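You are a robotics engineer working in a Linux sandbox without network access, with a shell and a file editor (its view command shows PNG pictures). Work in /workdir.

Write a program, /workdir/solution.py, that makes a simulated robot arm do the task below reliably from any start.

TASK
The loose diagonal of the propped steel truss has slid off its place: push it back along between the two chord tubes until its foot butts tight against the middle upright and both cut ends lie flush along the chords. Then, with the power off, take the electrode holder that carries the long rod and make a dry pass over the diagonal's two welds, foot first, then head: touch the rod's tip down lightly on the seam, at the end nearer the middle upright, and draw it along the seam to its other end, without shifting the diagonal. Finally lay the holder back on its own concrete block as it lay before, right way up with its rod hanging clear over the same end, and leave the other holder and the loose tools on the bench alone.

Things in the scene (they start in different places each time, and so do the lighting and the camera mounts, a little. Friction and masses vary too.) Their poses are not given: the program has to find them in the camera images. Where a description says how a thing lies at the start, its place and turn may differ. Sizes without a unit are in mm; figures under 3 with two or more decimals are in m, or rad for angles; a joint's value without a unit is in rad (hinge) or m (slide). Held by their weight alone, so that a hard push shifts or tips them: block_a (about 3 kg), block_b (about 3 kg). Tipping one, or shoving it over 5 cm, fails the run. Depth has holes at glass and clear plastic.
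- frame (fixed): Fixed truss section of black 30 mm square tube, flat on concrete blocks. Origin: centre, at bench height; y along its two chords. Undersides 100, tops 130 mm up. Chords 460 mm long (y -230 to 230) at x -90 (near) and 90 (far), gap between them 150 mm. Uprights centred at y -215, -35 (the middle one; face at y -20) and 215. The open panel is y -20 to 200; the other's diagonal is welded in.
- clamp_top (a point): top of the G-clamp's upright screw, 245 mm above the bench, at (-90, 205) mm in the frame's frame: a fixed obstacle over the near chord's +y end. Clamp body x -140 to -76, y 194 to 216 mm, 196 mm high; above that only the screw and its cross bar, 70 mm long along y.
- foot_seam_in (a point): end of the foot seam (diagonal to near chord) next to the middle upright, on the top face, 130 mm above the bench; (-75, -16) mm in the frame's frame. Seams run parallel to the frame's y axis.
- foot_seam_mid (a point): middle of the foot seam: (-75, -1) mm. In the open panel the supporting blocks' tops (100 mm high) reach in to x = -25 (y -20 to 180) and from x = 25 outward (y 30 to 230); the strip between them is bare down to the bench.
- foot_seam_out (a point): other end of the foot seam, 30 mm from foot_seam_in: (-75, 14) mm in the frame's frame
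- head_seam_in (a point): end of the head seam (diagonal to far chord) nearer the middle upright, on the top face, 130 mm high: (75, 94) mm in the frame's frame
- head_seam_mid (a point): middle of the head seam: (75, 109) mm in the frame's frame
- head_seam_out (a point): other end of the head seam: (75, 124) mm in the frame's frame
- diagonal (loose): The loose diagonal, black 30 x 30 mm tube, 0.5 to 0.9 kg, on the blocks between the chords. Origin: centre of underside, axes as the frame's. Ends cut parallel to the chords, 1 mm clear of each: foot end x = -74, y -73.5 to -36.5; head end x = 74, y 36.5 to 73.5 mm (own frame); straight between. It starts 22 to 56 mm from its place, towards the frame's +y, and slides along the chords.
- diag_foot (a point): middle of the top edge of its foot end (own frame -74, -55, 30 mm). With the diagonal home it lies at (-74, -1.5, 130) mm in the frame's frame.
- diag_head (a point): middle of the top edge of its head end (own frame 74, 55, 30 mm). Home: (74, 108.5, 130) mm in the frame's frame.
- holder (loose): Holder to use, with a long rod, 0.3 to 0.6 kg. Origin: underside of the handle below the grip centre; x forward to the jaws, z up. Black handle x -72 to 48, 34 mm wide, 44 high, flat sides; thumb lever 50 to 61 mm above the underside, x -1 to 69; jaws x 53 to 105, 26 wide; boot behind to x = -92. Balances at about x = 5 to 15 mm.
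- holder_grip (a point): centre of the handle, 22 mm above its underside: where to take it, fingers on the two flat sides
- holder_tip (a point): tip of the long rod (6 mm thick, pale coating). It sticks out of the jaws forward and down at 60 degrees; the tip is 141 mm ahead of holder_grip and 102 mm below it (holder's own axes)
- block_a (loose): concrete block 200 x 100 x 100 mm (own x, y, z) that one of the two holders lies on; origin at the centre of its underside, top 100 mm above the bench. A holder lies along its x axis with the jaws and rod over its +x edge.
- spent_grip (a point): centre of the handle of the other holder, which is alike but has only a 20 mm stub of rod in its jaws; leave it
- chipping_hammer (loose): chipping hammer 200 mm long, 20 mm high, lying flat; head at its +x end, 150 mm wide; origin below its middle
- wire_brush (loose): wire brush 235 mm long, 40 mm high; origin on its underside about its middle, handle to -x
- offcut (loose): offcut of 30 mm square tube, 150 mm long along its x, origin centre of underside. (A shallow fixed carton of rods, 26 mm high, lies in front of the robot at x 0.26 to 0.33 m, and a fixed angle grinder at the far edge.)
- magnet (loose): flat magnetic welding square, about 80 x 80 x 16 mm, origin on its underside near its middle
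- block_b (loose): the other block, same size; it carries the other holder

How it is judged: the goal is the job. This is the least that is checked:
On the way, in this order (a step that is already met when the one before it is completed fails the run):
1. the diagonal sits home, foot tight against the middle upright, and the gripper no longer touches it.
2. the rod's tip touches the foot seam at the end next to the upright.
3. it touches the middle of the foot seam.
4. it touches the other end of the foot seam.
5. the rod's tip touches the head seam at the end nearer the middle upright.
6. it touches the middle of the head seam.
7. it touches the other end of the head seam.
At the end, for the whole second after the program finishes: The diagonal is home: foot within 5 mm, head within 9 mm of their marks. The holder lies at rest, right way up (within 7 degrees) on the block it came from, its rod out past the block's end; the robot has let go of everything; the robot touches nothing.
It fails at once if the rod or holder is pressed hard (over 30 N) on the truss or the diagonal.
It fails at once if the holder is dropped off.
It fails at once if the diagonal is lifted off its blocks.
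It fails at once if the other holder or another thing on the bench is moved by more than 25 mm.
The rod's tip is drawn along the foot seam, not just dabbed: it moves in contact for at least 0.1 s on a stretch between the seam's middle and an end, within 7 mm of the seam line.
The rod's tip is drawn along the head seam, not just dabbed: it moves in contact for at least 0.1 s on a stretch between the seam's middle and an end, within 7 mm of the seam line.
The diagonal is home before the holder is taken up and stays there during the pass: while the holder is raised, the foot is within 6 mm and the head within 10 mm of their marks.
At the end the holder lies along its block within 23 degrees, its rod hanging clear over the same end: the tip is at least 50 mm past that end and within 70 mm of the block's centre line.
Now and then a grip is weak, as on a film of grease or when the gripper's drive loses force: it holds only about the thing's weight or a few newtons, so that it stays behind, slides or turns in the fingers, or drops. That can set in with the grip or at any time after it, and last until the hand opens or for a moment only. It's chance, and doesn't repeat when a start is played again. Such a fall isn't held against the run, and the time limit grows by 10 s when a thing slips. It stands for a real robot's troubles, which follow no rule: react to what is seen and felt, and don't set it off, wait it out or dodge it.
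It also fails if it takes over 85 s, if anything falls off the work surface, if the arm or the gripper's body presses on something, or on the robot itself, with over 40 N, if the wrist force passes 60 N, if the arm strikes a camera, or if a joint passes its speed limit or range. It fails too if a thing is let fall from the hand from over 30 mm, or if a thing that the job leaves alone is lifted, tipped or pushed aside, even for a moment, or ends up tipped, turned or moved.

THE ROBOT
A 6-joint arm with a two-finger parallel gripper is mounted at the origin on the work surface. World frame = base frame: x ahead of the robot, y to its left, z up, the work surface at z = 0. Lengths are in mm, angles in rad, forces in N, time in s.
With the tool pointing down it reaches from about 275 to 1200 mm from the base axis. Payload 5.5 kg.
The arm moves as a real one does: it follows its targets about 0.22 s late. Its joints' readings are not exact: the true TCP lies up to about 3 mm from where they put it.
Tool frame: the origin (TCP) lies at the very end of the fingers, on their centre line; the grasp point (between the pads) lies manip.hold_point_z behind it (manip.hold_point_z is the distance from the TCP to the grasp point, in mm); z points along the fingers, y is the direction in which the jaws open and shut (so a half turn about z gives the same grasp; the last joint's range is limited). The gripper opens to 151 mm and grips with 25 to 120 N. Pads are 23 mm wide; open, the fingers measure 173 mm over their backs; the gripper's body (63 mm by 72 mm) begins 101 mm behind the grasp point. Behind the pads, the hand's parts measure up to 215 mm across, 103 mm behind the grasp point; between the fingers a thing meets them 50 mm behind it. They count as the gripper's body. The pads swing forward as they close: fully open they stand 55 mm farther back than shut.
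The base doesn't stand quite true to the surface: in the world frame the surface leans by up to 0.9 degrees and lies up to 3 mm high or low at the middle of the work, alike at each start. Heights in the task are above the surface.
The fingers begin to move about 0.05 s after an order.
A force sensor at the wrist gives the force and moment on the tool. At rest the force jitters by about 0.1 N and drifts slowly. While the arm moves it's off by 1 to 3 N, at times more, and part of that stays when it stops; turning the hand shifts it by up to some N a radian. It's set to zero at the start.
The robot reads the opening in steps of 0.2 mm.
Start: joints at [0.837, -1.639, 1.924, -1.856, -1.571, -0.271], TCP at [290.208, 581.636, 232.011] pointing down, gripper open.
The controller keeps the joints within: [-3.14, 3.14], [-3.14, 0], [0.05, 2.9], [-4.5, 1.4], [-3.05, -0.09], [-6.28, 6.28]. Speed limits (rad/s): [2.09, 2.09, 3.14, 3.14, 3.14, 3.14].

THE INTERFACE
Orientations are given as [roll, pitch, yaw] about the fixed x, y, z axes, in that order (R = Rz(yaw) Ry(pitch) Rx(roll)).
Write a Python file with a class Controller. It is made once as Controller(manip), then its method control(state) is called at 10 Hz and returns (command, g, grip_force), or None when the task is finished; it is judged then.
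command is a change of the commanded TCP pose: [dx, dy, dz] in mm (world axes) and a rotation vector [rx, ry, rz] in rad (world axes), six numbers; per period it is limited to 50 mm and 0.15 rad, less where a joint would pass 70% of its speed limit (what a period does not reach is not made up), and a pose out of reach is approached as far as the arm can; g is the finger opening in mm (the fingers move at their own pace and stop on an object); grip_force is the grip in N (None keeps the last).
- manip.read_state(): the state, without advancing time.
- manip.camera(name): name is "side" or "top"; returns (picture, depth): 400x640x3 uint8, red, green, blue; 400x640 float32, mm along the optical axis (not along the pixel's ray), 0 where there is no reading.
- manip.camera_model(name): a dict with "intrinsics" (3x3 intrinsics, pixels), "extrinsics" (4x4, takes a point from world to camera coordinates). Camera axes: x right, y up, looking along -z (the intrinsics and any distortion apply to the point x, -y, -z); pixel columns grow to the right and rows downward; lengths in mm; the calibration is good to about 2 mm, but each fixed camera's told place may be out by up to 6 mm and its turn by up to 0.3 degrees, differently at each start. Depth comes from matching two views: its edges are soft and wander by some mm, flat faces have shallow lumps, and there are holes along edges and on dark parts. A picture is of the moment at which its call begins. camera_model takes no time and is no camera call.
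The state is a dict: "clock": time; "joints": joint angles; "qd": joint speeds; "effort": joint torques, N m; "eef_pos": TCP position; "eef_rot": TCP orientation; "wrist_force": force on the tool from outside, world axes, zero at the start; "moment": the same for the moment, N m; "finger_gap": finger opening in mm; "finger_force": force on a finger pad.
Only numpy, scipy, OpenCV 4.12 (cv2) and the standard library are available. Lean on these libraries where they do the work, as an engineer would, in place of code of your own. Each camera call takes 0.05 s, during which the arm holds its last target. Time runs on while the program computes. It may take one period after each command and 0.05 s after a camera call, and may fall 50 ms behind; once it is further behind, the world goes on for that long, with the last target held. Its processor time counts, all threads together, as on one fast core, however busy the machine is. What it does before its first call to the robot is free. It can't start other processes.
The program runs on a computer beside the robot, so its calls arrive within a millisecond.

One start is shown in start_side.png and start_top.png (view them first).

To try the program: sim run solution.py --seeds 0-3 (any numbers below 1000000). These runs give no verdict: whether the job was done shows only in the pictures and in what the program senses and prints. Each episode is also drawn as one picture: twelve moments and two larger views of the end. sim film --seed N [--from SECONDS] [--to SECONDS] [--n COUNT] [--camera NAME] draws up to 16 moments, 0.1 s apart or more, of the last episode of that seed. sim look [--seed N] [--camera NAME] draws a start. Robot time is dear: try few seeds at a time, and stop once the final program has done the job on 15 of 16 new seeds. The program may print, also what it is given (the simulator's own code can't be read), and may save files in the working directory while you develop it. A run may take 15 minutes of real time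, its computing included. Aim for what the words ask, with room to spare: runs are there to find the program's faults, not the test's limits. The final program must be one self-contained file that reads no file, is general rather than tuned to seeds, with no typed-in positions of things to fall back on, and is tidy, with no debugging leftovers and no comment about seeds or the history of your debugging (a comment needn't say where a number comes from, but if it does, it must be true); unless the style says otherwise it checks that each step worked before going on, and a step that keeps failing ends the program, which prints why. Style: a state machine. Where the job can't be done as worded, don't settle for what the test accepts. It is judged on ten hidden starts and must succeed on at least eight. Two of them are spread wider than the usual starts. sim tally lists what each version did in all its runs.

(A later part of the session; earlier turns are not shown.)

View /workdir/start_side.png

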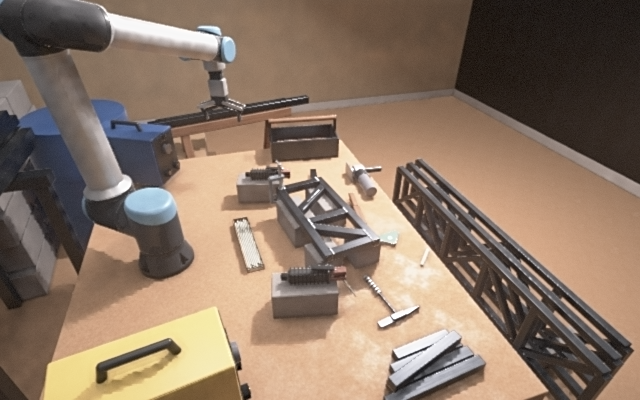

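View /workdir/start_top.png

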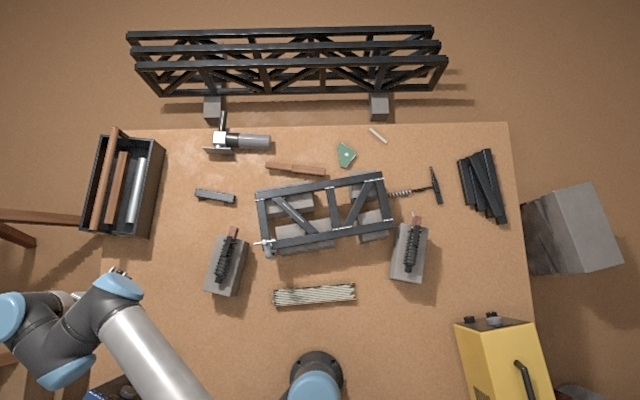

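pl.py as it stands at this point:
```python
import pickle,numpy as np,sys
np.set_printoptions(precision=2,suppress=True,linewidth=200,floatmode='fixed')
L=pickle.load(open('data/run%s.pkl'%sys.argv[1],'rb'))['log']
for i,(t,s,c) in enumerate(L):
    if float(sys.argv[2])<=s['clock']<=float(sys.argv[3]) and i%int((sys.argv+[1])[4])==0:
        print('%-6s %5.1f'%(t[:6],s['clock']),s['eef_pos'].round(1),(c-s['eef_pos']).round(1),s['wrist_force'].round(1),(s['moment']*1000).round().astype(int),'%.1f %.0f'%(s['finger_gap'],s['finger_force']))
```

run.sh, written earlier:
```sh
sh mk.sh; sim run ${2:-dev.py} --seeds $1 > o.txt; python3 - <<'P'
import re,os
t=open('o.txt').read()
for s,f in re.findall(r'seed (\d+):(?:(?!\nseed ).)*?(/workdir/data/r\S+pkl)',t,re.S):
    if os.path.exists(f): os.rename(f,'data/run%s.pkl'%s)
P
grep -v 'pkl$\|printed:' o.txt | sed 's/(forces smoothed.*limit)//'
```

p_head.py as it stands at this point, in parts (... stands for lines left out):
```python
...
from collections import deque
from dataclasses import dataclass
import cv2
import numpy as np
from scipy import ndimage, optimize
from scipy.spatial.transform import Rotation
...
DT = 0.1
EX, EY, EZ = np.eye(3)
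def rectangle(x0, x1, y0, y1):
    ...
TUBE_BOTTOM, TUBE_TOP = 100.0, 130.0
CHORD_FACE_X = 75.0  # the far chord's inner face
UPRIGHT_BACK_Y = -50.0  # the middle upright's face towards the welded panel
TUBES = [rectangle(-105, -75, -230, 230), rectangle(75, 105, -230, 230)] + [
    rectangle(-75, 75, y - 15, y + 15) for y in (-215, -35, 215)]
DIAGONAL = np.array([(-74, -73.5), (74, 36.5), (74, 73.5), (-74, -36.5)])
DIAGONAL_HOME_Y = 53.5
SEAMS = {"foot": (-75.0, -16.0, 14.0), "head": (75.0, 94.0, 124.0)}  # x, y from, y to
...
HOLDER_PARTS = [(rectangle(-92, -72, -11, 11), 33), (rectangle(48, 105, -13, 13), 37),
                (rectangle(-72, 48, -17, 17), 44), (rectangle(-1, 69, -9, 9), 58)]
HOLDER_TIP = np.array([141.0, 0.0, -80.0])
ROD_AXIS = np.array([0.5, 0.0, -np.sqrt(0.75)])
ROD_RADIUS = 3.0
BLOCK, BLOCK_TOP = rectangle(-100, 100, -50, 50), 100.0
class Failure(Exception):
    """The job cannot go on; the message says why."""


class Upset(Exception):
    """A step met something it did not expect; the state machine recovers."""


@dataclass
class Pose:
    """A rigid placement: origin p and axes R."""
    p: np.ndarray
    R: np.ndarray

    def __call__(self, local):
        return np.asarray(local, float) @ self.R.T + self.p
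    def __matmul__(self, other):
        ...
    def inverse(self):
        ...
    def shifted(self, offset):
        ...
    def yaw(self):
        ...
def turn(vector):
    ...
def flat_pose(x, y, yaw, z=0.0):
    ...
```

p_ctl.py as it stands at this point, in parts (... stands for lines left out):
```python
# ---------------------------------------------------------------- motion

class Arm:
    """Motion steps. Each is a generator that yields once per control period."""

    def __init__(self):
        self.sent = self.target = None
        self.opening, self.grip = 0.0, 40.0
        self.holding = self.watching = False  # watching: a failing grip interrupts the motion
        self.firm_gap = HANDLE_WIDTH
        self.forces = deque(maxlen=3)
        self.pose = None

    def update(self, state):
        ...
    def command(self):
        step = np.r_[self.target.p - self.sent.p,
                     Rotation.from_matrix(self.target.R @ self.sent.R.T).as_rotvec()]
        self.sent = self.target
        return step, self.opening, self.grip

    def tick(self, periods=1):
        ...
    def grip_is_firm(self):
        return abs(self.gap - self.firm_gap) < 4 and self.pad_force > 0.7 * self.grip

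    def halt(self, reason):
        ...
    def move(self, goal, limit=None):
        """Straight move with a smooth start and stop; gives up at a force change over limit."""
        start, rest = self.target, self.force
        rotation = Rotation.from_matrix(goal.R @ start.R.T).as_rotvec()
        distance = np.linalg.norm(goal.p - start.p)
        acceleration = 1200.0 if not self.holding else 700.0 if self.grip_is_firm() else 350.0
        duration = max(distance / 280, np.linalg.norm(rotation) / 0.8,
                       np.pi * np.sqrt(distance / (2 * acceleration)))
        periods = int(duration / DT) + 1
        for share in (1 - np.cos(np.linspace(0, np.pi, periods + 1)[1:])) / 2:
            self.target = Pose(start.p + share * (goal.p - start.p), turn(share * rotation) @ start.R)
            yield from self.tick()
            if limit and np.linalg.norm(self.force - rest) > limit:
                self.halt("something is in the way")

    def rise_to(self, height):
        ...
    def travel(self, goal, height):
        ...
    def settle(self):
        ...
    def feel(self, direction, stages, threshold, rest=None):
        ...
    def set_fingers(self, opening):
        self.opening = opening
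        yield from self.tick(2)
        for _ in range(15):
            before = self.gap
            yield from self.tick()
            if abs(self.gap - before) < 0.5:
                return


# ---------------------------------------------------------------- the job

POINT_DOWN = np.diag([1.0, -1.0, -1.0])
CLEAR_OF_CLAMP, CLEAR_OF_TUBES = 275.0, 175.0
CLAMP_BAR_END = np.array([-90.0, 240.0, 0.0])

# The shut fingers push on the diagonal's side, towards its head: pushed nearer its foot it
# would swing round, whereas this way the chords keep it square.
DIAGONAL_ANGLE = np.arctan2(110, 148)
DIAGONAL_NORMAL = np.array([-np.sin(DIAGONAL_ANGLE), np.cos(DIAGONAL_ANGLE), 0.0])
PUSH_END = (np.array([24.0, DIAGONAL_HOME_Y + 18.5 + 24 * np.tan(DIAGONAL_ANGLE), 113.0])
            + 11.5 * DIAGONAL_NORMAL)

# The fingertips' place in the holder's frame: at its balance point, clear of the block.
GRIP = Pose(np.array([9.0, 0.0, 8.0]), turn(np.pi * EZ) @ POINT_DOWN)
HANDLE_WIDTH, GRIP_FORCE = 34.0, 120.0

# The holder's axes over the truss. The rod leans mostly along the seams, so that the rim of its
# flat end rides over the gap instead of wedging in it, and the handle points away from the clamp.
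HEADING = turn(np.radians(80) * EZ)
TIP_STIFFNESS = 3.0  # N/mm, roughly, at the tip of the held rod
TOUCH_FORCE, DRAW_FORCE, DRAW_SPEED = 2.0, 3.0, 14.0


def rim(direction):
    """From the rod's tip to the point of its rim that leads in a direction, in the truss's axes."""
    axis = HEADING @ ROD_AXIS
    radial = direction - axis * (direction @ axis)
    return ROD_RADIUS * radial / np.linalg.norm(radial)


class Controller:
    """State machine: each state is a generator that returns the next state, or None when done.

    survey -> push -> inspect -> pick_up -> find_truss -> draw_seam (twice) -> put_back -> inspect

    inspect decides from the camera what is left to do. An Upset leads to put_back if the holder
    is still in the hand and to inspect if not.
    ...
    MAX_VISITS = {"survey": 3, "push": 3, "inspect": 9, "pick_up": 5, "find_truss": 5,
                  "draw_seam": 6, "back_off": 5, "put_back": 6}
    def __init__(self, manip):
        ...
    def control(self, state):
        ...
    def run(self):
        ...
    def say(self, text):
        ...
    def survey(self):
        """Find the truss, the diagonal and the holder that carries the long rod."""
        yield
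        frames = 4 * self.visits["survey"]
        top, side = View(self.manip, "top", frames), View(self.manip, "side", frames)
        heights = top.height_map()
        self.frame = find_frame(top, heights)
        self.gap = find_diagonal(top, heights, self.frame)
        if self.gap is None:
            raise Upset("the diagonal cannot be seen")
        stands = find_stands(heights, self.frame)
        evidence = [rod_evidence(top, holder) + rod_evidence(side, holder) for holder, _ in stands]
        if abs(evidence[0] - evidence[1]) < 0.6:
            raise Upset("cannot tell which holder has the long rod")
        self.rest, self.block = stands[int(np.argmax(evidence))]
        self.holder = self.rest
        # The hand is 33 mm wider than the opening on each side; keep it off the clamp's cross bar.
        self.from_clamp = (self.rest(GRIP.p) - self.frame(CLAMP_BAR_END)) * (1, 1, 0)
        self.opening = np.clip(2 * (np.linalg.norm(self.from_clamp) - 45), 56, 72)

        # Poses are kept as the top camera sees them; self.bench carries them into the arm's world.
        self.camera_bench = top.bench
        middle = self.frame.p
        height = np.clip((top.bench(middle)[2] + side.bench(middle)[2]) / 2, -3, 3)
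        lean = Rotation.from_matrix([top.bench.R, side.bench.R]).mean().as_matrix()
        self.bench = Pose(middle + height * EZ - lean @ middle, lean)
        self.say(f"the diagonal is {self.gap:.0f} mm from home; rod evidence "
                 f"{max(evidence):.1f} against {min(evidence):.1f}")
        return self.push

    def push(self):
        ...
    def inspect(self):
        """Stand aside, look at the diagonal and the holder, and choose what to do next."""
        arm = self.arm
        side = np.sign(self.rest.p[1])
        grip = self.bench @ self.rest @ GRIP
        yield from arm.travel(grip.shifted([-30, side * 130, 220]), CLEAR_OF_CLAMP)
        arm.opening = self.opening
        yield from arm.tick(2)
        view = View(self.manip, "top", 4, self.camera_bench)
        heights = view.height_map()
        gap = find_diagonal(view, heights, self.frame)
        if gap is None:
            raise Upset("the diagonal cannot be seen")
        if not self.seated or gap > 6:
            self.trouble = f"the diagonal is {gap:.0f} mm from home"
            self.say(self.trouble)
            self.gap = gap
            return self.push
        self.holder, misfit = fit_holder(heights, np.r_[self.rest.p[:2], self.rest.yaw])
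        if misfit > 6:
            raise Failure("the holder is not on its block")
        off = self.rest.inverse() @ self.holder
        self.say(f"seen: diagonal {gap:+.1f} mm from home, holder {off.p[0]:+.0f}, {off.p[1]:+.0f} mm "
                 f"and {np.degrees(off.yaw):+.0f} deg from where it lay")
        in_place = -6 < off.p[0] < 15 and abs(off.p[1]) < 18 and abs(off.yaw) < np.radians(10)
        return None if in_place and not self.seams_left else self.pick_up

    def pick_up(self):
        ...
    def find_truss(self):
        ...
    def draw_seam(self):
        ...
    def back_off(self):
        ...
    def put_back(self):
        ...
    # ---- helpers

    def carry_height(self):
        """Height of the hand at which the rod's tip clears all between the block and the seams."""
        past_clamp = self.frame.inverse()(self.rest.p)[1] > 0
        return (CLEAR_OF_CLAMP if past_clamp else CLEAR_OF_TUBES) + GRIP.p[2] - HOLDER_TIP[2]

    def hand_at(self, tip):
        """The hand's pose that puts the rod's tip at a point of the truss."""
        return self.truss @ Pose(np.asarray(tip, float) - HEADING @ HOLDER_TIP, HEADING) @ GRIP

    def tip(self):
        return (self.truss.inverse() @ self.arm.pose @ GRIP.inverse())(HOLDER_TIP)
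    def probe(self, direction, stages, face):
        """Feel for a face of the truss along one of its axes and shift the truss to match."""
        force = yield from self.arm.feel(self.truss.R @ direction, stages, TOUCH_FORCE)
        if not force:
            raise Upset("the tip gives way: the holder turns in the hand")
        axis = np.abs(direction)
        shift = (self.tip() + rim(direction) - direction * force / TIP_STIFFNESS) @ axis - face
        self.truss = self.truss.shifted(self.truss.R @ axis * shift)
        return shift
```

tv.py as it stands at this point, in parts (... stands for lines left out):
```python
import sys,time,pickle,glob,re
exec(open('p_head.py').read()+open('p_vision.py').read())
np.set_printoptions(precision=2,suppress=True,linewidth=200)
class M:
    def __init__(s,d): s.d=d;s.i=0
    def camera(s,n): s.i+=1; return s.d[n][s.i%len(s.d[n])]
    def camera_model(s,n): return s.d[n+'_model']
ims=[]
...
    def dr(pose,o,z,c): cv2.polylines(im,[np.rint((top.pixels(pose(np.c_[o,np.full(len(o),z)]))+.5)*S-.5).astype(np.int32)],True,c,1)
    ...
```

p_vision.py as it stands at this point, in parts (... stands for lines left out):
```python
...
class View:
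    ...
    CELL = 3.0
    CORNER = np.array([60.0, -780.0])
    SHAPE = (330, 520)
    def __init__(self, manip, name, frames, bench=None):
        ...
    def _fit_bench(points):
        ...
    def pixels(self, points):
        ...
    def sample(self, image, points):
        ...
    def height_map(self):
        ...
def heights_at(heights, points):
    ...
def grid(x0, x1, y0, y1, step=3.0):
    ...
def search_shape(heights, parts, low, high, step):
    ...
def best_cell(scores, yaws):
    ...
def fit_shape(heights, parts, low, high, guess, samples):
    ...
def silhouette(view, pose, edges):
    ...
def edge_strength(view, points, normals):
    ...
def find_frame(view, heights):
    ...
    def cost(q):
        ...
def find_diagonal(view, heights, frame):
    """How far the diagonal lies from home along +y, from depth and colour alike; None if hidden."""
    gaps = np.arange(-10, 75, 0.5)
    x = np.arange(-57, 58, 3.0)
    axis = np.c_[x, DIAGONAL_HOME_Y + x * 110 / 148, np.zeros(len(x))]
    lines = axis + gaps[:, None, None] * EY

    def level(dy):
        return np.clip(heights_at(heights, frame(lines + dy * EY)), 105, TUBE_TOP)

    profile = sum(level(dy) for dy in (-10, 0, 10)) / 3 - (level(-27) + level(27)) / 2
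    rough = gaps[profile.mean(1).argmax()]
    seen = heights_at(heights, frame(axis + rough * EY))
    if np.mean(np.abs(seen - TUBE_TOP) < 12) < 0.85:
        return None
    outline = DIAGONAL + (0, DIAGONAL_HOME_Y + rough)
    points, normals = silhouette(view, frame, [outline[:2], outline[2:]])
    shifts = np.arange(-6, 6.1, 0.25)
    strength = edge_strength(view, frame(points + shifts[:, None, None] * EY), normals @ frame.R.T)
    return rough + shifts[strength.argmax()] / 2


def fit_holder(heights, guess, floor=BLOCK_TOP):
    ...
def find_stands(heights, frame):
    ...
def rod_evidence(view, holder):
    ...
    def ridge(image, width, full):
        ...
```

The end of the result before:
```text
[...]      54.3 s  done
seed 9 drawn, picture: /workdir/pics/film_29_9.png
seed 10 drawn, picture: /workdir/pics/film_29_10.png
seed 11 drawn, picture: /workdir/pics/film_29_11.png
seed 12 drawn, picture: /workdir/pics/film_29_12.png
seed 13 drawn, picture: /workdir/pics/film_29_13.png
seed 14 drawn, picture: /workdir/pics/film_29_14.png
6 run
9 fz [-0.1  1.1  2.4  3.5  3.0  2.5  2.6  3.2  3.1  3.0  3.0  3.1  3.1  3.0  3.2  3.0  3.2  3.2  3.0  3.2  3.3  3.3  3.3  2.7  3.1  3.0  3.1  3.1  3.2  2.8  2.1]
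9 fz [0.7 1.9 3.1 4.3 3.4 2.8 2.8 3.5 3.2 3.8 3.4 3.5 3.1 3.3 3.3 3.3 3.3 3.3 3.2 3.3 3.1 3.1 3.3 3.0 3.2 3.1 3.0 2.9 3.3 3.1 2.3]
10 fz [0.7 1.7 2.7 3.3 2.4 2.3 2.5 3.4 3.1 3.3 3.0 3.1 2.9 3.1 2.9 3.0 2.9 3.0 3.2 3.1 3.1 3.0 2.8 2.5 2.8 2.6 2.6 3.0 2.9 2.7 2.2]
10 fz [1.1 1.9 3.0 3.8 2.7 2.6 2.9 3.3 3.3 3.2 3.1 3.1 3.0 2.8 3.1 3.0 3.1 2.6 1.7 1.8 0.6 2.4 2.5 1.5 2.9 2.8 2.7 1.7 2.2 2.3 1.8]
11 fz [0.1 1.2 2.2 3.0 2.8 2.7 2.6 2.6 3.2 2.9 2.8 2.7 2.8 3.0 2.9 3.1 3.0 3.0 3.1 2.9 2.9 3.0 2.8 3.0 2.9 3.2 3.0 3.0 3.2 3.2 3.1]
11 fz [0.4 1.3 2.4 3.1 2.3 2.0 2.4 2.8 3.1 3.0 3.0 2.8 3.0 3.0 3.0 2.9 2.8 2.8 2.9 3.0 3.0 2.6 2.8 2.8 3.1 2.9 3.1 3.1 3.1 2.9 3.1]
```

```bash
cd /workdir; python3 pl.py 9 17 30 2; echo;  python3 pl.py 9 41 43; echo; python3 pl.py 10 29.5 32
```

```bash
cd /workdir; sim film --seed 9 --from 20 --to 34 --n 8 --camera side
```

```text
pick_u  17.1 [ 389.70 -321.10  106.30] [-0.10  0.30 -0.20] [-4.80 -0.50 12.50] [1188  713  152] 33.8 8
pick_u  17.3 [ 390.00 -321.70  107.00] [-0.40  0.80  1.50] [-1.90  1.20 12.70] [576 558 -16] 30.9 122
pick_u  17.5 [ 389.60 -320.90  107.30] [-0.10  0.10  8.80] [-0.20  0.40 -5.40] [ 52 -45   1] 30.7 122
pick_u  17.7 [ 389.40 -320.50  112.20] [ 0.20 -0.40  3.90] [-0.30  0.00 -4.90] [  8 -48  -9] 30.7 122
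pick_u  17.9 [ 389.40 -320.50  115.00] [ 0.20 -0.40  1.10] [-0.40  0.30 -5.20] [ 28 -65  -3] 30.7 122
find_t  18.1 [ 389.40 -320.50  115.60] [ 0.20 -0.40 12.10] [-0.20  0.10 -5.50] [ 27 -60   2] 30.7 122
find_t  18.3 [ 389.30 -320.30  121.10] [ 0.30 -0.60 37.90] [-0.30 -0.10 -5.70] [ 31 -56 -15] 30.7 122
find_t  18.5 [ 389.40 -320.50  142.20] [ 0.20 -0.30 57.80] [-0.50 -0.40 -5.50] [ 33 -64   0] 30.7 122
find_t  18.7 [ 389.70 -321.00  176.90] [-0.10  0.10 60.70] [-0.30 -0.30 -5.30] [ 16 -67  -3] 30.7 122
find_t  18.9 [ 389.80 -321.20  215.40] [-0.20  0.30 44.60] [-0.30  1.50 -4.30] [  3 -57  -9] 30.7 122
find_t  19.1 [ 389.70 -321.10  245.50] [ 1.20  0.50 17.50] [ 0.00 -0.30 -4.00] [ 43 -74  -2] 30.7 122
find_t  19.3 [ 390.20 -320.60  258.90] [11.70  2.70  4.10] [-0.70  0.10 -4.60] [ 5 27 -1] 30.7 122
find_t  19.5 [ 396.30 -319.00  261.80] [26.70  6.00  1.20] [-0.60  0.40 -5.00] [-2 69  2] 30.7 122
find_t  19.7 [ 411.70 -315.50  262.50] [41.00  9.40  0.50] [-1.10 -0.40 -4.90] [ 8 57 -9] 30.7 122
find_t  19.9 [ 436.30 -309.90  262.60] [52.50 12.30  0.40] [-1.40  1.00 -4.80] [14 52 -7] 30.7 122
find_t  20.1 [ 468.40 -302.60  262.80] [60.20 14.30  0.20] [-0.30  0.10 -6.30] [ 44  13 -11] 30.7 122
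find_t  20.3 [ 505.70 -294.00  262.90] [63.50 15.30  0.10] [-0.60  0.00 -5.80] [ 41 -31   4] 30.7 122
find_t  20.5 [ 545.50 -284.80  262.90] [62.00 15.00  0.10] [ 1.30  0.10 -4.20] [ 46 -63  -2] 30.7 122
find_t  20.7 [ 584.80 -275.50  262.90] [55.90 13.50  0.10] [-0.10 -0.00 -4.00] [ 78 -92  -1] 30.7 122
find_t  20.9 [ 620.70 -267.00  262.80] [45.60 11.00  0.20] [ 0.10  0.50 -4.70] [  80 -123    9] 30.7 122
find_t  21.1 [ 650.40 -259.80  262.70] [32.10  7.60  0.30] [ 0.20 -0.00 -4.70] [  89 -138   13] 30.7 122
find_t  21.3 [ 671.90 -254.60  262.60] [16.10  3.70  0.40] [-0.10  0.10 -5.50] [  84 -152   17] 30.7 122
find_t  21.5 [ 683.50 -251.80  262.30] [ 4.50  0.80 -8.90] [-0.70  0.30 -4.80] [  88 -140   16] 30.7 122
find_t  21.7 [ 687.00 -251.00  257.90] [  1.00   0.00 -14.00] [-0.70 -0.10 -4.40] [ 69 -63  12] 30.7 122
find_t  21.9 [ 687.50 -250.70  248.20] [ 0.50 -0.20 -4.30] [-0.50 -0.10 -5.30] [ 83 -15   8] 30.7 122
find_t  22.1 [ 687.60 -250.70  244.20] [ 0.40 -0.30 -0.30] [-0.40 -0.20 -5.10] [ 84 -35  11] 30.7 122
find_t  22.3 [ 687.70 -250.70  243.40] [ 0.30 -0.30 -5.50] [-0.80 -0.00 -4.80] [ 63 -30  13] 30.7 122
find_t  22.5 [ 687.70 -250.70  240.10] [ 0.30 -0.30 -8.20] [-0.50 -0.10 -4.80] [ 54 -11   4] 30.7 122
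find_t  22.7 [ 687.70 -250.80  234.70] [ 0.30 -0.30 -8.80] [-0.60 -0.20 -5.40] [ 68 -19  10] 30.7 122
find_t  22.9 [ 687.70 -250.80  228.80] [ 0.30 -0.30 -4.70] [-0.60 -0.20 -5.40] [ 83 -37   4] 30.7 122
find_t  23.1 [ 687.70 -250.80  225.00] [ 0.30 -0.30 -2.70] [-0.60 -0.40 -4.90] [ 75 -37   7] 30.7 122
find_t  23.3 [ 687.70 -250.80  222.80] [ 0.30 -0.30 -2.30] [-0.60 -0.20 -5.00] [ 71 -26   2] 30.7 122
find_t  23.5 [ 687.70 -250.80  221.00] [ 0.30 -0.30 -2.30] [-0.60 -0.00 -5.20] [ 70 -28   4] 30.7 122
find_t  23.7 [ 687.70 -250.80  219.20] [ 0.30 -0.30 -2.30] [-0.50  0.00 -5.00] [ 56 -30  12] 30.7 122
find_t  23.9 [ 687.70 -250.80  217.40] [ 0.30 -0.30 -2.30] [-0.60 -0.20 -5.10] [ 77 -21  15] 30.7 122
find_t  24.1 [ 687.70 -250.80  215.60] [ 0.30 -0.20 -2.30] [-0.60 -0.30 -4.70] [ 99 -14   9] 30.7 122
find_t  24.3 [ 687.70 -250.80  213.80] [ 0.30 -0.30 -2.30] [-0.40 -0.10 -4.70] [105 -15  -8] 30.5 122
find_t  24.5 [ 687.70 -250.90  212.00] [ 0.30 -0.20 -2.30] [-0.30 -0.20 -4.80] [ 91 -23   5] 30.5 122
find_t  24.7 [ 687.70 -250.90  210.20] [ 0.30 -0.20 -2.30] [-0.50 -0.30 -4.60] [ 91 -23  10] 30.3 122
back_o  24.9 [ 687.70 -250.80  208.50] [ 0.30 -0.30  9.80] [-0.60  0.20 -5.30] [129 -15  -8] 30.3 122
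back_o  25.1 [ 687.60 -250.80  212.40] [ 0.50 -0.30 29.20] [-0.60 -0.10 -5.90] [ 76 -24  15] 30.3 122
back_o  25.3 [ 687.70 -250.90  228.80] [ 0.30 -0.20 31.50] [-1.00 -0.50 -6.20] [ 59 -15   9] 30.3 122
find_t  25.5 [ 687.90 -251.00  249.00] [ 0.10 -0.10 11.20] [-0.60 -0.20 -4.00] [69 -8  9] 30.3 122
find_t  25.7 [ 688.00 -251.00  258.40] [  0.00   0.00 -11.70] [-0.50 -0.00 -4.10] [ 59 -11  -1] 30.3 122
find_t  25.9 [ 687.80 -250.80  252.40] [ 0.20 -0.10 -8.50] [-0.90 -0.20 -5.30] [ 66 -15  -1] 30.3 122
find_t  26.1 [ 687.60 -250.70  245.40] [ 0.40 -0.30 -1.50] [-0.50 -0.10 -5.50] [73 -8 13] 30.3 122
find_t  26.3 [ 687.70 -250.70  243.70] [ 0.30 -0.30 -2.80] [-0.60 -0.10 -5.10] [ 62 -22  11] 30.3 122
find_t  26.5 [ 687.80 -250.70  242.30] [ 0.30 -0.20 -7.40] [-0.20  0.10 -4.60] [ 54 -27   3] 30.3 122
find_t  26.7 [ 687.70 -250.70  237.50] [ 0.30 -0.30 -8.60] [-0.80 -0.40 -5.10] [ 61 -21  -2] 30.3 122
find_t  26.9 [ 687.70 -250.80  231.70] [ 0.30 -0.30 -6.70] [-0.60  0.30 -5.00] [ 82 -17  17] 30.3 122
find_t  27.1 [ 687.70 -250.80  226.60] [ 0.40 -0.30 -3.40] [-0.30 -0.30 -5.10] [ 60 -16  19] 30.3 122
find_t  27.3 [ 687.70 -250.80  223.90] [ 0.30 -0.30 -2.50] [-0.70 -0.10 -5.00] [ 69 -32  13] 30.3 122
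find_t  27.5 [ 687.70 -250.80  221.90] [ 0.30 -0.30 -2.30] [-0.20 -0.10 -4.90] [ 66 -25  16] 30.3 122
find_t  27.7 [ 687.70 -250.80  220.10] [ 0.30 -0.30 -2.30] [-0.50 -0.00 -5.00] [ 59 -16  28] 30.3 122
find_t  27.9 [ 687.70 -250.80  218.30] [ 0.30 -0.30 -2.30] [-0.70 -0.10 -5.40] [ 44 -14   5] 30.3 122
find_t  28.1 [ 687.70 -250.80  216.50] [ 0.30 -0.20 -2.30] [-0.80 -0.10 -5.30] [ 68 -20   2] 30.3 122
find_t  28.3 [ 687.70 -250.80  214.70] [ 0.30 -0.30 -2.30] [-0.50 -0.10 -5.20] [ 62 -25   9] 30.3 122
find_t  28.5 [ 687.70 -250.80  212.90] [ 0.30 -0.30 -2.30] [-0.60 -0.20 -5.00] [ 61 -34  14] 30.3 122
find_t  28.7 [ 687.70 -250.80  211.10] [ 0.30 -0.30 -2.30] [-0.60  0.00 -5.10] [ 59 -28   9] 30.3 122
back_o  28.9 [ 687.70 -250.90  209.30] [ 0.30 -0.20  1.40] [-0.70 -0.30 -5.20] [ 68 -42  13] 30.3 122
back_o  29.1 [ 687.60 -250.80  209.00] [ 0.50 -0.30 20.40] [-0.80 -0.10 -5.90] [ 70 -25   2] 30.3 122
back_o  29.3 [ 687.60 -250.80  219.30] [ 0.40 -0.30 33.40] [-0.80 -0.90 -5.80] [ 54 -29   3] 30.3 122
back_o  29.5 [ 687.90 -251.00  239.40] [ 0.20 -0.10 23.60] [ 0.00 -1.10 -4.90] [ 58 -25  20] 30.3 122
put_ba  29.7 [ 687.90 -251.00  255.90] [-5.40 -1.30  7.10] [-0.60 -0.10 -4.40] [ 56 -44   6] 30.3 122
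put_ba  29.9 [ 685.10 -251.60  261.20] [-18.80  -4.60   1.80] [-0.40 -0.40 -4.90] [  95 -136    6] 30.3 122

pick_u  41.0 [ 392.10 -317.50  112.90] [-0.00 -0.00 -6.80] [-0.40  0.10 -0.70] [ 44 -17 -12] 72.0 0
pick_u  41.1 [ 392.00 -317.40  109.10] [ 0.00 -0.10 -3.00] [ 0.10  0.00 -0.50] [ 40 -11   7] 72.0 0
pick_u  41.2 [ 392.00 -317.50  107.40] [ 0.00 -0.10 -1.30] [-0.30  0.10 -0.30] [ 27 -19  -6] 72.0 0
pick_u  41.3 [ 392.10 -317.50  106.60] [ 0.00 -0.00 -0.50] [-0.30  0.20 -0.40] [ 13 -28  -6] 72.0 0
pick_u  41.4 [ 392.10 -317.50  106.30] [-0.00 -0.00 -0.20] [-0.30  0.40 -0.20] [ 24 -14  -7] 72.0 0
pick_u  41.5 [ 392.10 -317.50  106.20] [-0.00 -0.00 -0.10] [-0.30  0.20 -0.40] [ 14 -15  -4] 65.7 0
pick_u  41.6 [ 392.10 -317.50  106.10] [-0.00 -0.00 -0.00] [-0.40  0.30 -0.40] [ 33 -27  -2] 49.7 0
pick_u  41.7 [ 392.20 -317.80  106.30] [-0.10  0.30 -0.20] [-3.30  2.10 14.30] [1868  419  220] 33.8 10
pick_u  41.8 [ 392.50 -318.30  107.00] [-0.50  0.80 -1.00] [-2.00  1.30 12.90] [569 532   4] 30.9 122
pick_u  41.9 [ 392.50 -318.30  107.00] [-0.50  0.80  1.60] [-1.60  0.70 11.70] [256 359  91] 30.9 122
put_ba  42.0 [ 392.40 -318.10  106.80] [-0.30  0.60  1.80] [ 0.70 -1.80  2.00] [-662 -425    2] 32.4 63
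put_ba  42.1 [ 392.10 -317.50  107.00] [ 0.00 -0.00  1.60] [-0.30 -0.00 -3.70] [-69 -75  -8] 32.4 59
put_ba  42.2 [ 392.00 -317.30  107.60] [ 0.10 -0.20  1.00] [-0.20 -0.10 -3.20] [-97 -14   3] 32.4 58
put_ba  42.3 [ 392.00 -317.40  108.00] [ 0.10 -0.20 -0.30] [-0.40 -0.20 -3.20] [-142  -48    8] 32.4 57
put_ba  42.4 [ 392.00 -317.30  108.20] [ 0.10 -0.20 -1.40] [-0.40 -0.30 -3.30] [-140  -34   10] 32.4 57
put_ba  42.5 [ 392.00 -317.40  108.10] [ 0.10 -0.10 -2.20] [-1.80  1.60  2.90] [654 511  -8] 32.4 58
put_ba  42.6 [ 392.20 -317.60  107.80] [0.00 0.00 0.00] [-1.10  3.10  6.40] [1145  234  -10] 32.4 59
put_ba  42.7 [ 392.30 -317.70  107.20] [-0.20  0.10  0.50] [-0.10  3.00  6.50] [1101 -132  -20] 32.4 60
put_ba  42.8 [ 392.30 -317.60  107.20] [-0.10  0.00  0.50] [ 0.90 -0.10 -0.60] [ -58 -496  -12] 32.4 59
put_ba  42.9 [ 392.10 -317.50  107.30] [ 0.00 -0.10  0.50] [-0.30  0.30 -0.20] [54 -8  5] 38.8 0

find_t  29.5 [ 614.40 -310.80  215.50] [0.80 4.80 0.40] [ 0.40 -0.40 -3.90] [ 31 -16  -8] 29.4 123
find_t  29.6 [ 614.50 -309.90  215.50] [1.20 6.50 0.40] [ 0.40 -0.60 -4.10] [ 31 -25  -2] 29.4 123
find_t  29.7 [ 614.70 -308.10  215.50] [1.10 5.70 0.40] [ 0.30 -0.50 -4.20] [42 -6  3] 29.4 123
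find_t  29.8 [ 615.00 -306.00  215.50] [0.90 4.50 0.40] [ 0.20 -0.10 -3.70] [ 95 -27   1] 29.4 123
find_t  29.9 [ 615.30 -304.10  215.50] [0.80 3.70 0.40] [ 0.30 -0.20 -3.90] [ 88 -50  -9] 29.4 123
find_t  30.0 [ 615.50 -302.70  215.50] [0.80 3.20 0.40] [ 0.20 -0.30 -3.50] [ 72 -39 -10] 29.4 123
find_t  30.1 [ 615.70 -301.50  215.50] [0.70 3.00 0.40] [ 0.40 -0.20 -3.90] [ 63 -35   0] 29.4 123
find_t  30.2 [ 615.80 -300.40  215.50] [0.70 3.00 0.40] [ 0.60 -0.40 -4.20] [ 62 -20 -20] 29.4 123
find_t  30.3 [ 616.00 -299.40  215.50] [0.70 2.90 0.40] [ 0.60 -0.40 -4.00] [ 77 -24 -11] 29.4 123
find_t  30.4 [ 616.10 -298.40  215.50] [0.70 2.90 0.40] [ 0.10 -0.20 -4.00] [ 56 -36 -14] 29.4 123
find_t  30.5 [ 616.30 -297.40  215.50] [0.70 2.90 0.40] [ 0.40 -0.10 -4.10] [ 56 -24 -19] 29.4 123
find_t  30.6 [ 616.40 -296.40  215.50] [0.70 2.90 0.40] [ 0.50 -0.10 -4.20] [ 62 -29  -7] 29.4 123
find_t  30.7 [ 616.60 -295.40  215.50] [0.70 2.90 0.40] [ 0.10 -0.20 -3.80] [ 64 -27   7] 29.4 123
find_t  30.8 [ 616.70 -294.50  215.50] [0.70 2.90 0.40] [ 0.20 -0.30 -3.80] [ 66 -28 -21] 29.4 123
find_t  30.9 [ 616.90 -293.50  215.50] [0.70 2.90 0.40] [ 0.20 -0.20 -3.90] [ 63 -24  -4] 29.4 123
find_t  31.0 [ 617.00 -292.50  215.50] [0.70 2.90 0.40] [ 0.40 -0.20 -3.80] [ 72 -29 -10] 29.4 123
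find_t  31.1 [ 617.20 -291.50  215.50] [0.70 2.90 0.40] [ 0.50  0.30 -4.10] [ 57 -32 -12] 29.4 123
find_t  31.2 [ 617.30 -290.50  215.50] [0.70 2.90 0.40] [ 0.40 -0.10 -4.00] [ 58 -34   0] 29.4 123
find_t  31.3 [ 617.50 -289.50  215.40] [0.70 2.90 0.40] [ 0.40 -0.30 -4.00] [ 58 -16  -7] 29.4 123
find_t  31.4 [ 617.60 -288.50  215.40] [0.70 2.90 0.40] [ 0.50 -0.30 -4.10] [ 62 -26 -16] 29.4 123
find_t  31.5 [ 617.80 -287.50  215.40] [0.70 2.90 0.40] [ 0.10 -0.60 -4.00] [ 42 -43  17] 29.4 123
find_t  31.6 [ 617.90 -286.60  215.40] [0.70 3.00 0.40] [ 0.20 -1.30 -3.60] [-417   54  -36] 29.4 123
find_t  31.7 [ 618.10 -285.80  215.60] [-0.20 -1.60  0.10] [-0.10 -3.00 -3.30] [-1344   224   -62] 29.4 123
find_t  31.8 [ 618.30 -285.30  215.70] [-0.70 -5.30  0.10] [-0.20 -4.00 -3.30] [-1786   238  -109] 29.4 123
find_t  31.9 [ 618.00 -285.80  215.50] [-0.70 -6.30  0.40] [ 0.20 -1.90 -4.40] [-873  134  -57] 29.4 123
```

```text
picture: /workdir/pics/part_1_9.png
```

```bash
cd /workdir; cat > com.py <<'E'
import pickle,numpy as np,sys
from scipy.spatial.transform import Rotation as R
for sd in sys.argv[1:]:
    L=pickle.load(open('data/run%s.pkl'%sd,'rb'))['log']
    i=next(k for k,l in enumerate(L) if l[0]=='find_truss')
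    j=max(k for k in range(i) if L[k][1]['finger_gap']>45)
    g=lambda a,b,key:np.mean([l[1][key] for l in L[a:b]],0)
    dF=g(i-2,i+1,'wrist_force')-g(j-3,j,'wrist_force');dM=(g(i-2,i+1,'moment')-g(j-3,j,'moment'))*1000
    Rm=R.from_euler('xyz',L[i][1]['eef_rot']).as_matrix();W=-dF[2]
    r=np.array([dM[1],-dM[0],0])/W-390*Rm[:,2]*[1,1,0]
    print(sd,'W %.1f'%W,'com ahead %.1f side %.1f'%(-r@Rm[:,0],r@Rm[:,1]))
E
python3 com.py 1 2 3 4 5 6 7 8 9 10 11 12 13 14
```

```text
1 W 4.5 com ahead -7.9 side 0.9
2 W 5.1 com ahead -12.1 side 1.2
3 W 4.6 com ahead -2.6 side 1.6
4 W 3.5 com ahead 0.6 side 0.6
5 W 3.5 com ahead -2.4 side -5.3
6 W 3.4 com ahead 0.8 side 2.3
7 W 4.5 com ahead -5.1 side 2.2
8 W 5.2 com ahead -3.7 side -1.9
9 W 4.8 com ahead -8.7 side -0.7
10 W 4.0 com ahead -7.7 side 3.5
11 W 3.9 com ahead 3.0 side 2.8
12 W 3.4 com ahead -7.0 side -2.7
13 W 4.9 com ahead -6.3 side 2.3
14 W 3.4 com ahead -5.4 side 3.1
```

```bash
cd /workdir; python3 - <<'E'
def rep(s,a,b):
    assert a in s,a
    return s.replace(a,b)
s=open('p_head.py').read()
s=rep(s,'@dataclass\n','''class LooseGrip(Upset):
    """An upset that only a new grip on the holder can mend."""


@dataclass
''')
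open('p_head.py','w').write(s)
s=open('p_ctl.py').read()
a=s.index("class Controller:")
s=s[:a]+'''class Controller:
    """State machine: each state is a generator that returns the next state, or None when done.

        survey -> push -> inspect -> approach -> pick_up -> find_truss
               -> draw_seam (foot, head) -> put_back -> inspect

    inspect decides from the camera what is left to do; recovery() says where an Upset leads.
    """
    MAX_VISITS = {"survey": 3, "push": 3, "inspect": 8, "approach": 4, "pick_up": 6,
                  "find_truss": 6, "draw_seam": 6, "back_off": 6, "put_back": 8}

    def __init__(self, manip):
        self.manip = manip
        self.arm = Arm()
        self.visits = dict.fromkeys(self.MAX_VISITS, 0)
        self.seams_left = list(SEAMS)
        self.seated = False
        self.truss = None  # the truss where the rod's tip has felt it
        self.trouble = None
        self.running = self.run()

    def control(self, state):
        self.arm.update(state)
        try:
            next(self.running)
        except StopIteration:
            self.say("done")
            return None
        except Failure as failure:
            self.say(f"giving up: {failure}")
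            return None
        return self.arm.command()

    def run(self):
        state = self.survey
        while state:
            name = state.__name__
            self.visits[name] += 1
            if self.visits[name] > self.MAX_VISITS[name]:
                raise Failure(f"{name} keeps failing; the last trouble: {self.trouble}")
            try:
                state = yield from state()
            except Upset as upset:
                self.trouble = upset
                self.say(f"{name}: {upset}")
                state = self.recovery(state)

    def recovery(self, failed):
        if failed == self.survey:
            return self.survey
        if not self.arm.holding:
            return self.inspect
        return self.back_off if failed in (self.find_truss, self.draw_seam) else self.put_back

    def say(self, text):
        print(f"{self.arm.clock:5.1f} s  {text}")

    # ---- states

    def survey(self):
        """Find the truss, the diagonal and the holder that carries the long rod."""
        yield
        frames = 4 * self.visits["survey"]
        top, side = View(self.manip, "top", frames), View(self.manip, "side", frames)
        heights = top.height_map()
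        self.frame = find_frame(top, heights)
        self.offset = find_diagonal(top, heights, self.frame)
        stands = find_stands(heights, self.frame)
        evidence = [rod_evidence(top, holder) + rod_evidence(side, holder) for holder, _ in stands]
        if abs(evidence[0] - evidence[1]) < 0.6 - 0.2 * self.visits["survey"]:
            raise Upset("cannot tell which holder has the long rod")
        self.place, self.block = stands[int(np.argmax(evidence))]

        # The hand is 33 mm wider than the opening on each side; keep it off the clamp's cross bar.
        self.from_clamp = (self.place(GRIP.p) - self.frame(CLAMP_BAR_END)) * (1, 1, 0)
        self.opening = np.clip(2 * (np.linalg.norm(self.from_clamp) - 45), 56, 72)

        # Poses are kept as the top camera sees them; self.bench carries them into the arm's world.
        self.camera_bench = top.bench
        middle = self.frame.p
        height = np.clip((top.bench(middle)[2] + side.bench(middle)[2]) / 2, -3, 3)
        lean = Rotation.from_matrix([top.bench.R, side.bench.R]).mean().as_matrix()
        self.bench = Pose(middle + height * EZ - lean @ middle, lean)
        self.say(f"the diagonal is {self.offset:.0f} mm from home; rod evidence "
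                 f"{max(evidence):.1f} against {min(evidence):.1f}")
        return self.push

    def push(self):
        """Slide the diagonal along the chords until the middle upright stops it."""
        arm, frame = self.arm, self.bench @ self.frame
        self.seated = False
        run = np.clip(self.offset + 16, 20, 66)
        start = frame @ Pose(PUSH_END + run * EY, PUSH_AXES)
        entry = start.shifted(-22 * frame.R[:, 0])  # where the open panel is wider
        arm.opening = 0.0
        yield from arm.travel(entry, CLEAR_OF_CLAMP)
        yield from arm.move(entry.shifted(29 * EZ))
        yield from arm.move(entry, limit=8)
        yield from arm.settle()
        rest = arm.force
        yield from arm.feel(frame.R[:, 0], [(22, 36)], 2.5, rest)
        stopped = yield from arm.feel(-frame.R[:, 1], [(run - 14, 30), (38, 11)], 12.0, rest)
        short = (frame.inverse()(arm.pose.p) - PUSH_END) @ DIAGONAL_NORMAL
        yield from arm.tick(2)
        yield from arm.move(arm.target.shifted(frame.R @ DIAGONAL_NORMAL * 8))
        if not stopped or abs(short) > 17:
            raise Upset(f"the push did not stop at the upright ({short:+.0f} mm)")
        self.seated = True
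        # The stop also shows how far the camera is out, across the diagonal.
        self.bench = self.bench.shifted(frame.R @ DIAGONAL_NORMAL * short)
        self.say(f"the diagonal stopped {short:+.1f} mm from where the camera put its home")
        return self.inspect

    def inspect(self):
        """Stand aside, look at the diagonal and the holder, and choose what to do next."""
        arm = self.arm
        aside = np.array([-30, np.sign(self.place.p[1]) * (120 + 10 * self.visits["inspect"]), 220])
        yield from arm.travel((self.bench @ self.place @ GRIP).shifted(aside), CLEAR_OF_CLAMP)
        arm.opening = self.opening
        yield from arm.tick(2)
        view = View(self.manip, "top", 4, self.camera_bench)
        heights = view.height_map()
        self.offset = find_diagonal(view, heights, self.frame)
        if not self.seated or self.offset > 5:
            self.say(f"the diagonal is not seated; it looks {self.offset:.0f} mm from home")
            return self.push
        self.holder, misfit = fit_holder(heights, np.r_[self.place.p[:2], self.place.yaw])
        if misfit > 6:
            raise Failure("the holder no longer lies upright on its block")
        off = self.place.inverse() @ self.holder
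        self.say(f"seen: diagonal {self.offset:+.1f} mm from home, holder {off.p[0]:+.0f}, "
                 f"{off.p[1]:+.0f} mm and {np.degrees(off.yaw):+.0f} deg from where it lay")
        in_place = -6 < off.p[0] < 15 and abs(off.p[1]) < 18 and abs(off.yaw) < np.radians(10)
        return None if in_place and not self.seams_left else self.approach

    def approach(self):
        """Lower the open fingers on either side of the handle."""
        arm, grip = self.arm, self.bench @ self.holder @ GRIP
        room = np.linalg.norm(self.from_clamp)
        swerve = self.from_clamp / room * np.clip(80 - room, 0, 10)
        yield from arm.travel(grip.shifted(swerve), CLEAR_OF_CLAMP)
        yield from arm.move(grip.shifted(swerve + 42 * EZ), limit=12)
        if swerve.any():
            yield from arm.move(grip.shifted(42 * EZ), limit=12)
        if (yield from arm.feel(-EZ, [(16, 20)], 6.0)):
            raise Upset("the fingers came down on the handle")
        yield from arm.move(grip, limit=12)
        return self.pick_up

    def pick_up(self):
        """Grip the handle, lift it a little and check that its weight comes along."""
        arm = self.arm
        yield from arm.settle()
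        empty = arm.force
        yield from arm.set_fingers(0.0)
        if abs(arm.gap - HANDLE_WIDTH) > 7:
            yield from arm.set_fingers(self.opening)
            raise Upset("the fingers did not close on the handle")
        arm.holding, arm.watching, arm.firm_gap = True, True, arm.gap
        yield from arm.move(arm.target.shifted(10 * EZ))
        yield from arm.settle()
        weight = empty[2] - arm.force[2]
        if weight < 2.0:
            raise LooseGrip(f"the holder stays behind (the hand bears {weight:.1f} N)")
        self.say(f"holding the holder ({weight:.1f} N)")
        return self.find_truss if self.seams_left else self.put_back

    def find_truss(self):
        """Touch the far chord's top and side and the middle upright's back with the rod's tip."""
        arm, seen = self.arm, self.bench @ self.frame
        self.truss = seen
        above = self.hand_at([90, -74, TUBE_TOP + 26])
        if not self.over_truss():
            yield from arm.travel(above, self.carry_height())
        yield from arm.move(above, limit=8)
        height = yield from self.probe(-EZ, [(18, 30), (16, 9)], TUBE_TOP)
        if abs(height) > 8:
            raise LooseGrip(f"the holder has moved in the hand (tip {height:+.0f} mm)")
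        yield from arm.move(self.hand_at([90, -74, TUBE_TOP + 8]))
        yield from arm.move(self.hand_at([56, -74, TUBE_TOP + 8]))
        yield from arm.move(self.hand_at([56, -74, TUBE_TOP - 9]), limit=8)
        across = yield from self.probe(EX, [(8, 26), (26, 10)], CHORD_FACE_X)
        yield from arm.move(self.hand_at([62, -74, TUBE_TOP - 9]))
        along = yield from self.probe(EY, [(14, 28), (28, 11)], UPRIGHT_BACK_Y)
        yield from arm.move(self.hand_at([62, -58, TUBE_TOP - 9]))
        yield from arm.move(self.hand_at([62, -58, TUBE_TOP + 18]))
        self.say(f"touch corrects the truss by {across:+.1f}, {along:+.1f}, {height:+.1f} mm")
        return self.draw_seam

    def draw_seam(self):
        """Touch down at the next seam's inner end and draw the tip along it under a light force."""
        arm, name = self.arm, self.seams_left[0]
        x, first, last = SEAMS[name]
        low = rim(-EZ)
        x += np.sign(x) * 2.5 - low[0]  # the rod covers the joint but rests on the chord's lip
        first, last, level = first - 1, last + 1, TUBE_TOP - low[2]
        yield from arm.move(self.hand_at([x, first, level + 15]), limit=8)
        yield from arm.move(self.hand_at([x, first, level + 3]), limit=8)
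        yield from arm.settle()
        yield from arm.tick()
        rest, up = np.mean(arm.forces, axis=0), self.truss.R[:, 2]
        if not (yield from arm.feel(-up, [(9, 5)], TOUCH_FORCE, rest)):
            raise LooseGrip("the tip gives way: the holder turns in the hand")
        z = landing = self.tip()[2]
        if abs(landing - level + TOUCH_FORCE / TIP_STIFFNESS) > 3.5:
            raise Upset("the holder has moved in the hand")
        pressed = []
        for y in np.r_[[first] * 2, np.arange(first, last, DRAW_SPEED * DT), [last] * 5]:
            pressed.append((arm.force - rest) @ up)
            z += np.clip(0.2 * (pressed[-1] - DRAW_FORCE) / TIP_STIFFNESS, -0.3, 1.0)
            if abs(z - landing) > 3:
                raise LooseGrip("the tip gives way: the holder turns in the hand")
            arm.target = self.hand_at([x, y, z])
            yield from arm.tick()
        if np.mean(np.array(pressed) > 0.8) < 0.85 or np.mean(pressed[-3:]) < 1.0:
            raise Upset(f"the tip lost the {name} seam")
        self.seams_left.pop(0)
        self.say(f"{name} seam drawn with {min(pressed):.1f} to {max(pressed):.1f} N")
        yield from arm.move(self.hand_at([x, last, level + 15]))
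        return self.draw_seam if self.seams_left else self.put_back

    def back_off(self):
        """Lift the tip well clear, then feel for the truss anew or go and regrip."""
        arm = self.arm
        arm.watching = False
        if self.over_truss():
            yield from arm.rise_to(hand_height(CLEAR_OF_TUBES + 30))
        if isinstance(self.trouble, LooseGrip) or not arm.grip_is_firm() or not self.seams_left:
            return self.put_back
        arm.watching = True
        return self.find_truss

    def put_back(self):
        """Lower the holder until its block bears it, and let go."""
        arm, goal = self.arm, self.bench @ self.place @ GRIP
        arm.watching = False
        if np.linalg.norm((goal.p - arm.target.p)[:2]) > 4:
            yield from arm.travel(goal, self.carry_height() if self.over_truss() or
                                  arm.target.p[2] > goal.p[2] + 40 else goal.p[2] + 10)
        if arm.target.p[2] > goal.p[2] + 40:
            yield from arm.move(goal.shifted(30 * EZ), limit=8)
        yield from arm.settle()
        rest = arm.force
        borne = yield from arm.feel(-EZ, [(arm.target.p[2] - goal.p[2] - 8, 20), (19, 9)], 6.0, rest)
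        early = arm.pose.p[2] - goal.p[2]
        if early > 12:
            self.say(f"the holder touches down {early:.0f} mm early; pressing it flat")
            yield from arm.feel(-EZ, [(early, 8)], 20.0, rest)
        yield from arm.tick(2)
        arm.holding = False
        yield from arm.set_fingers(54.0)
        if self.seams_left and borne and early < 12:
            yield from arm.move(goal, limit=12)
            return self.pick_up
        return self.inspect

    # ---- helpers

    def carry_height(self):
        """Height of the hand at which the rod's tip clears all between the block and the seams."""
        past_clamp = self.frame.inverse()(self.place.p)[1] > 0
        return hand_height(CLEAR_OF_CLAMP if past_clamp else CLEAR_OF_TUBES)

    def over_truss(self):
        return self.truss is not None and np.linalg.norm(self.tip()[:2]) < 170

'''+s[s.index("    def hand_at"):]
s=rep(s,'''        if not force:
            raise Upset(''','''        if not force:
            raise LooseGrip(''')
s=rep(s,'''class Controller:''','''def hand_height(tip_height):
    return tip_height + GRIP.p[2] - HOLDER_TIP[2]


class Controller:''')
s=rep(s,"+ 11.5 * DIAGONAL_NORMAL)\n","+ 11.5 * DIAGONAL_NORMAL)\nPUSH_AXES = turn((DIAGONAL_ANGLE + np.pi / 2) * EZ) @ POINT_DOWN\n")
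s=rep(s,"[9.0, 0.0, 8.0]","[5.0, 0.0, 8.0]").replace("at its balance point,","near its balance point,")
s=rep(s,"self.opening, self.grip = 0.0, 40.0","self.opening = 0.0").replace("0.7 * self.grip","0.7 * GRIP_FORCE").replace("self.opening, self.grip","self.opening, GRIP_FORCE")
s=rep(s,"HANDLE_WIDTH, GRIP_FORCE = 34.0, 120.0\n","")
s=rep(s,"# ---------------------------------------------------------------- motion\n\n","# ---------------------------------------------------------------- motion\n\nHANDLE_WIDTH, GRIP_FORCE = 34.0, 120.0\n\n\n")
s=rep(s,"1200.0 if not","1600.0 if not").replace("distance / 280","distance / 300").replace("2.0, 3.0, 14.0","2.0, 3.0, 16.0")
open('p_ctl.py','w').write(s)
s=open('p_vision.py').read()
s=rep(s,"        return None\n",'        raise Upset("the diagonal cannot be seen")\n').replace("; None if hidden.",".")
open('p_vision.py','w').write(s)
E
sh run.sh 15-22
```

```text
seed 15: ran (50.83 s, 0.53 s of it while the program computed)
  peaks : {'wrist_N': 22.79, 'joint_speed': 0.52}
      0.1 s  the diagonal is 28 mm from home; rod evidence 1.3 against -1.5
      8.4 s  the diagonal stopped -2.8 mm from where the camera put its home
     11.1 s  seen: diagonal -0.2 mm from home, holder -1, +0 mm and -0 deg from where it lay
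     16.1 s  holding the holder (5.2 N)
     28.5 s  touch corrects the truss by +0.2, -0.6, +1.9 mm
     33.9 s  foot seam drawn with 2.0 to 3.3 N
     40.0 s  head seam drawn with 1.0 to 3.9 N
     49.3 s  seen: diagonal -0.2 mm from home, holder +1, -1 mm and -1 deg from where it lay
     49.3 s  done
seed 16: ran (50.43 s, 0.53 s of it while the program computed)
  peaks : {'wrist_N': 23.19, 'joint_speed': 0.56}
      0.1 s  the diagonal is 24 mm from home; rod evidence 1.1 against -1.4
      7.6 s  the diagonal stopped +3.0 mm from where the camera put its home
     10.1 s  seen: diagonal -0.1 mm from home, holder -0, +0 mm and +0 deg from where it lay
     15.1 s  holding the holder (4.7 N)
     28.2 s  touch corrects the truss by +5.6, -1.6, -0.0 mm
     33.5 s  foot seam drawn with 2.5 to 3.5 N
     39.5 s  head seam drawn with 2.4 to 3.4 N
     48.9 s  seen: diagonal +0.1 mm from home, holder -1, -5 mm and +1 deg from where it lay
     48.9 s  done
seed 17: ran (52.56 s, 0.56 s of it while the program computed)
  peaks : {'wrist_N': 23.77, 'joint_speed': 0.53}
      0.1 s  the diagonal is 33 mm from home; rod evidence 0.6 against -1.0
      9.6 s  the diagonal stopped -10.0 mm from where the camera put its home
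     12.0 s  seen: diagonal -2.0 mm from home, holder +1, -0 mm and +0 deg from where it lay
     17.0 s  holding the holder (3.5 N)
     30.2 s  touch corrects the truss by +2.3, +3.9, +0.8 mm
     35.6 s  foot seam drawn with 2.4 to 3.5 N
     41.6 s  head seam drawn with 2.1 to 3.3 N
     51.0 s  seen: diagonal -1.2 mm from home, holder -1, -7 mm and -1 deg from where it lay
     51.0 s  done
seed 18: ran (51.63 s, 0.53 s of it while the program computed)
  peaks : {'wrist_N': 25.08, 'joint_speed': 0.54}
      0.1 s  the diagonal is 41 mm from home; rod evidence 1.3 against -1.3
      9.0 s  the diagonal stopped -2.6 mm from where the camera put its home
     11.5 s  seen: diagonal -1.4 mm from home, holder +1, +0 mm and +1 deg from where it lay
     16.6 s  holding the holder (3.6 N)
     29.1 s  touch corrects the truss by -1.6, +2.0, +2.1 mm
     34.5 s  foot seam drawn with 2.3 to 3.4 N
     40.7 s  head seam drawn with 2.1 to 4.0 N
     50.1 s  seen: diagonal -0.6 mm from home, holder -0, -1 mm and -1 deg from where it lay
     50.1 s  done
seed 19: ran (51.94 s, 0.54 s of it while the program computed)
  peaks : {'wrist_N': 22.74, 'joint_speed': 0.57}
      0.1 s  the diagonal is 47 mm from home; rod evidence 1.3 against -1.7
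      9.4 s  the diagonal stopped -4.4 mm from where the camera put its home
     11.8 s  seen: diagonal -2.8 mm from home, holder -1, -1 mm and -0 deg from where it lay
     16.8 s  holding the holder (4.3 N)
     29.7 s  touch corrects the truss by -0.3, +3.3, +1.1 mm
     35.0 s  foot seam drawn with 2.4 to 3.4 N
     41.1 s  head seam drawn with 2.6 to 4.0 N
     50.4 s  seen: diagonal -1.8 mm from home, holder +1, +0 mm and +0 deg from where it lay
     50.4 s  done
seed 20: ran (49.19 s, 0.49 s of it while the program computed)
  peaks : {'wrist_N': 23.09, 'joint_speed': 0.58}
      0.1 s  the diagonal is 24 mm from home; rod evidence 2.2 against -1.0
      8.1 s  the diagonal stopped +1.4 mm from where the camera put its home
     11.0 s  seen: diagonal -2.1 mm from home, holder +0, -1 mm and -0 deg from where it lay
     16.0 s  holding the holder (5.3 N)
     27.7 s  touch corrects the truss by +4.4, -2.4, +0.8 mm
     33.0 s  foot seam drawn with 2.8 to 3.8 N
     38.8 s  head seam drawn with 2.3 to 3.5 N
     47.6 s  seen: diagonal -2.6 mm from home, holder +1, -4 mm and -0 deg from where it lay
     47.6 s  done
seed 21: ran (48.99 s, 0.59 s of it while the program computed)
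  peaks : {'wrist_N': 32.28, 'joint_speed': 0.55}
      0.1 s  the diagonal is 53 mm from home; rod evidence 3.0 against 0.2
     10.0 s  the diagonal stopped -5.3 mm from where the camera put its home
     13.0 s  seen: diagonal -3.0 mm from home, holder +1, +0 mm and +0 deg from where it lay
     18.0 s  holding the holder (5.5 N)
     28.4 s  touch corrects the truss by -2.3, +1.5, +4.7 mm
     33.7 s  foot seam drawn with 2.2 to 3.8 N
     39.7 s  head seam drawn with 1.7 to 3.5 N
     47.4 s  seen: diagonal -2.2 mm from home, holder +0, +0 mm and +1 deg from where it lay
     47.4 s  done
seed 22: ran (54.05 s, 0.55 s of it while the program computed)
  peaks : {'wrist_N': 22.05, 'joint_speed': 0.59}
      0.1 s  the diagonal is 54 mm from home; rod evidence 1.0 against -1.5
      9.2 s  the diagonal stopped -0.0 mm from where the camera put its home
     12.2 s  seen: diagonal -2.0 mm from home, holder +0, +0 mm and +0 deg from where it lay
     17.2 s  holding the holder (5.6 N)
     31.2 s  touch corrects the truss by +4.4, +6.1, +2.4 mm
     36.6 s  foot seam drawn with 2.4 to 3.5 N
     42.7 s  head seam drawn with 2.5 to 4.1 N
     52.5 s  seen: diagonal -1.6 mm from home, holder -1, -5 mm and -2 deg from where it lay
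     52.5 s  done
seed 15 drawn, picture: /workdir/pics/film_37_15.png
seed 16 drawn, picture: /workdir/pics/film_37_16.png
seed 17 drawn, picture: /workdir/pics/film_37_17.png
seed 18 drawn, picture: /workdir/pics/film_37_18.png
seed 19 drawn, picture: /workdir/pics/film_37_19.png
seed 20 drawn, picture: /workdir/pics/film_37_20.png
seed 21 drawn, picture: /workdir/pics/film_37_21.png
seed 22 drawn, picture: /workdir/pics/film_37_22.png
8 run
```

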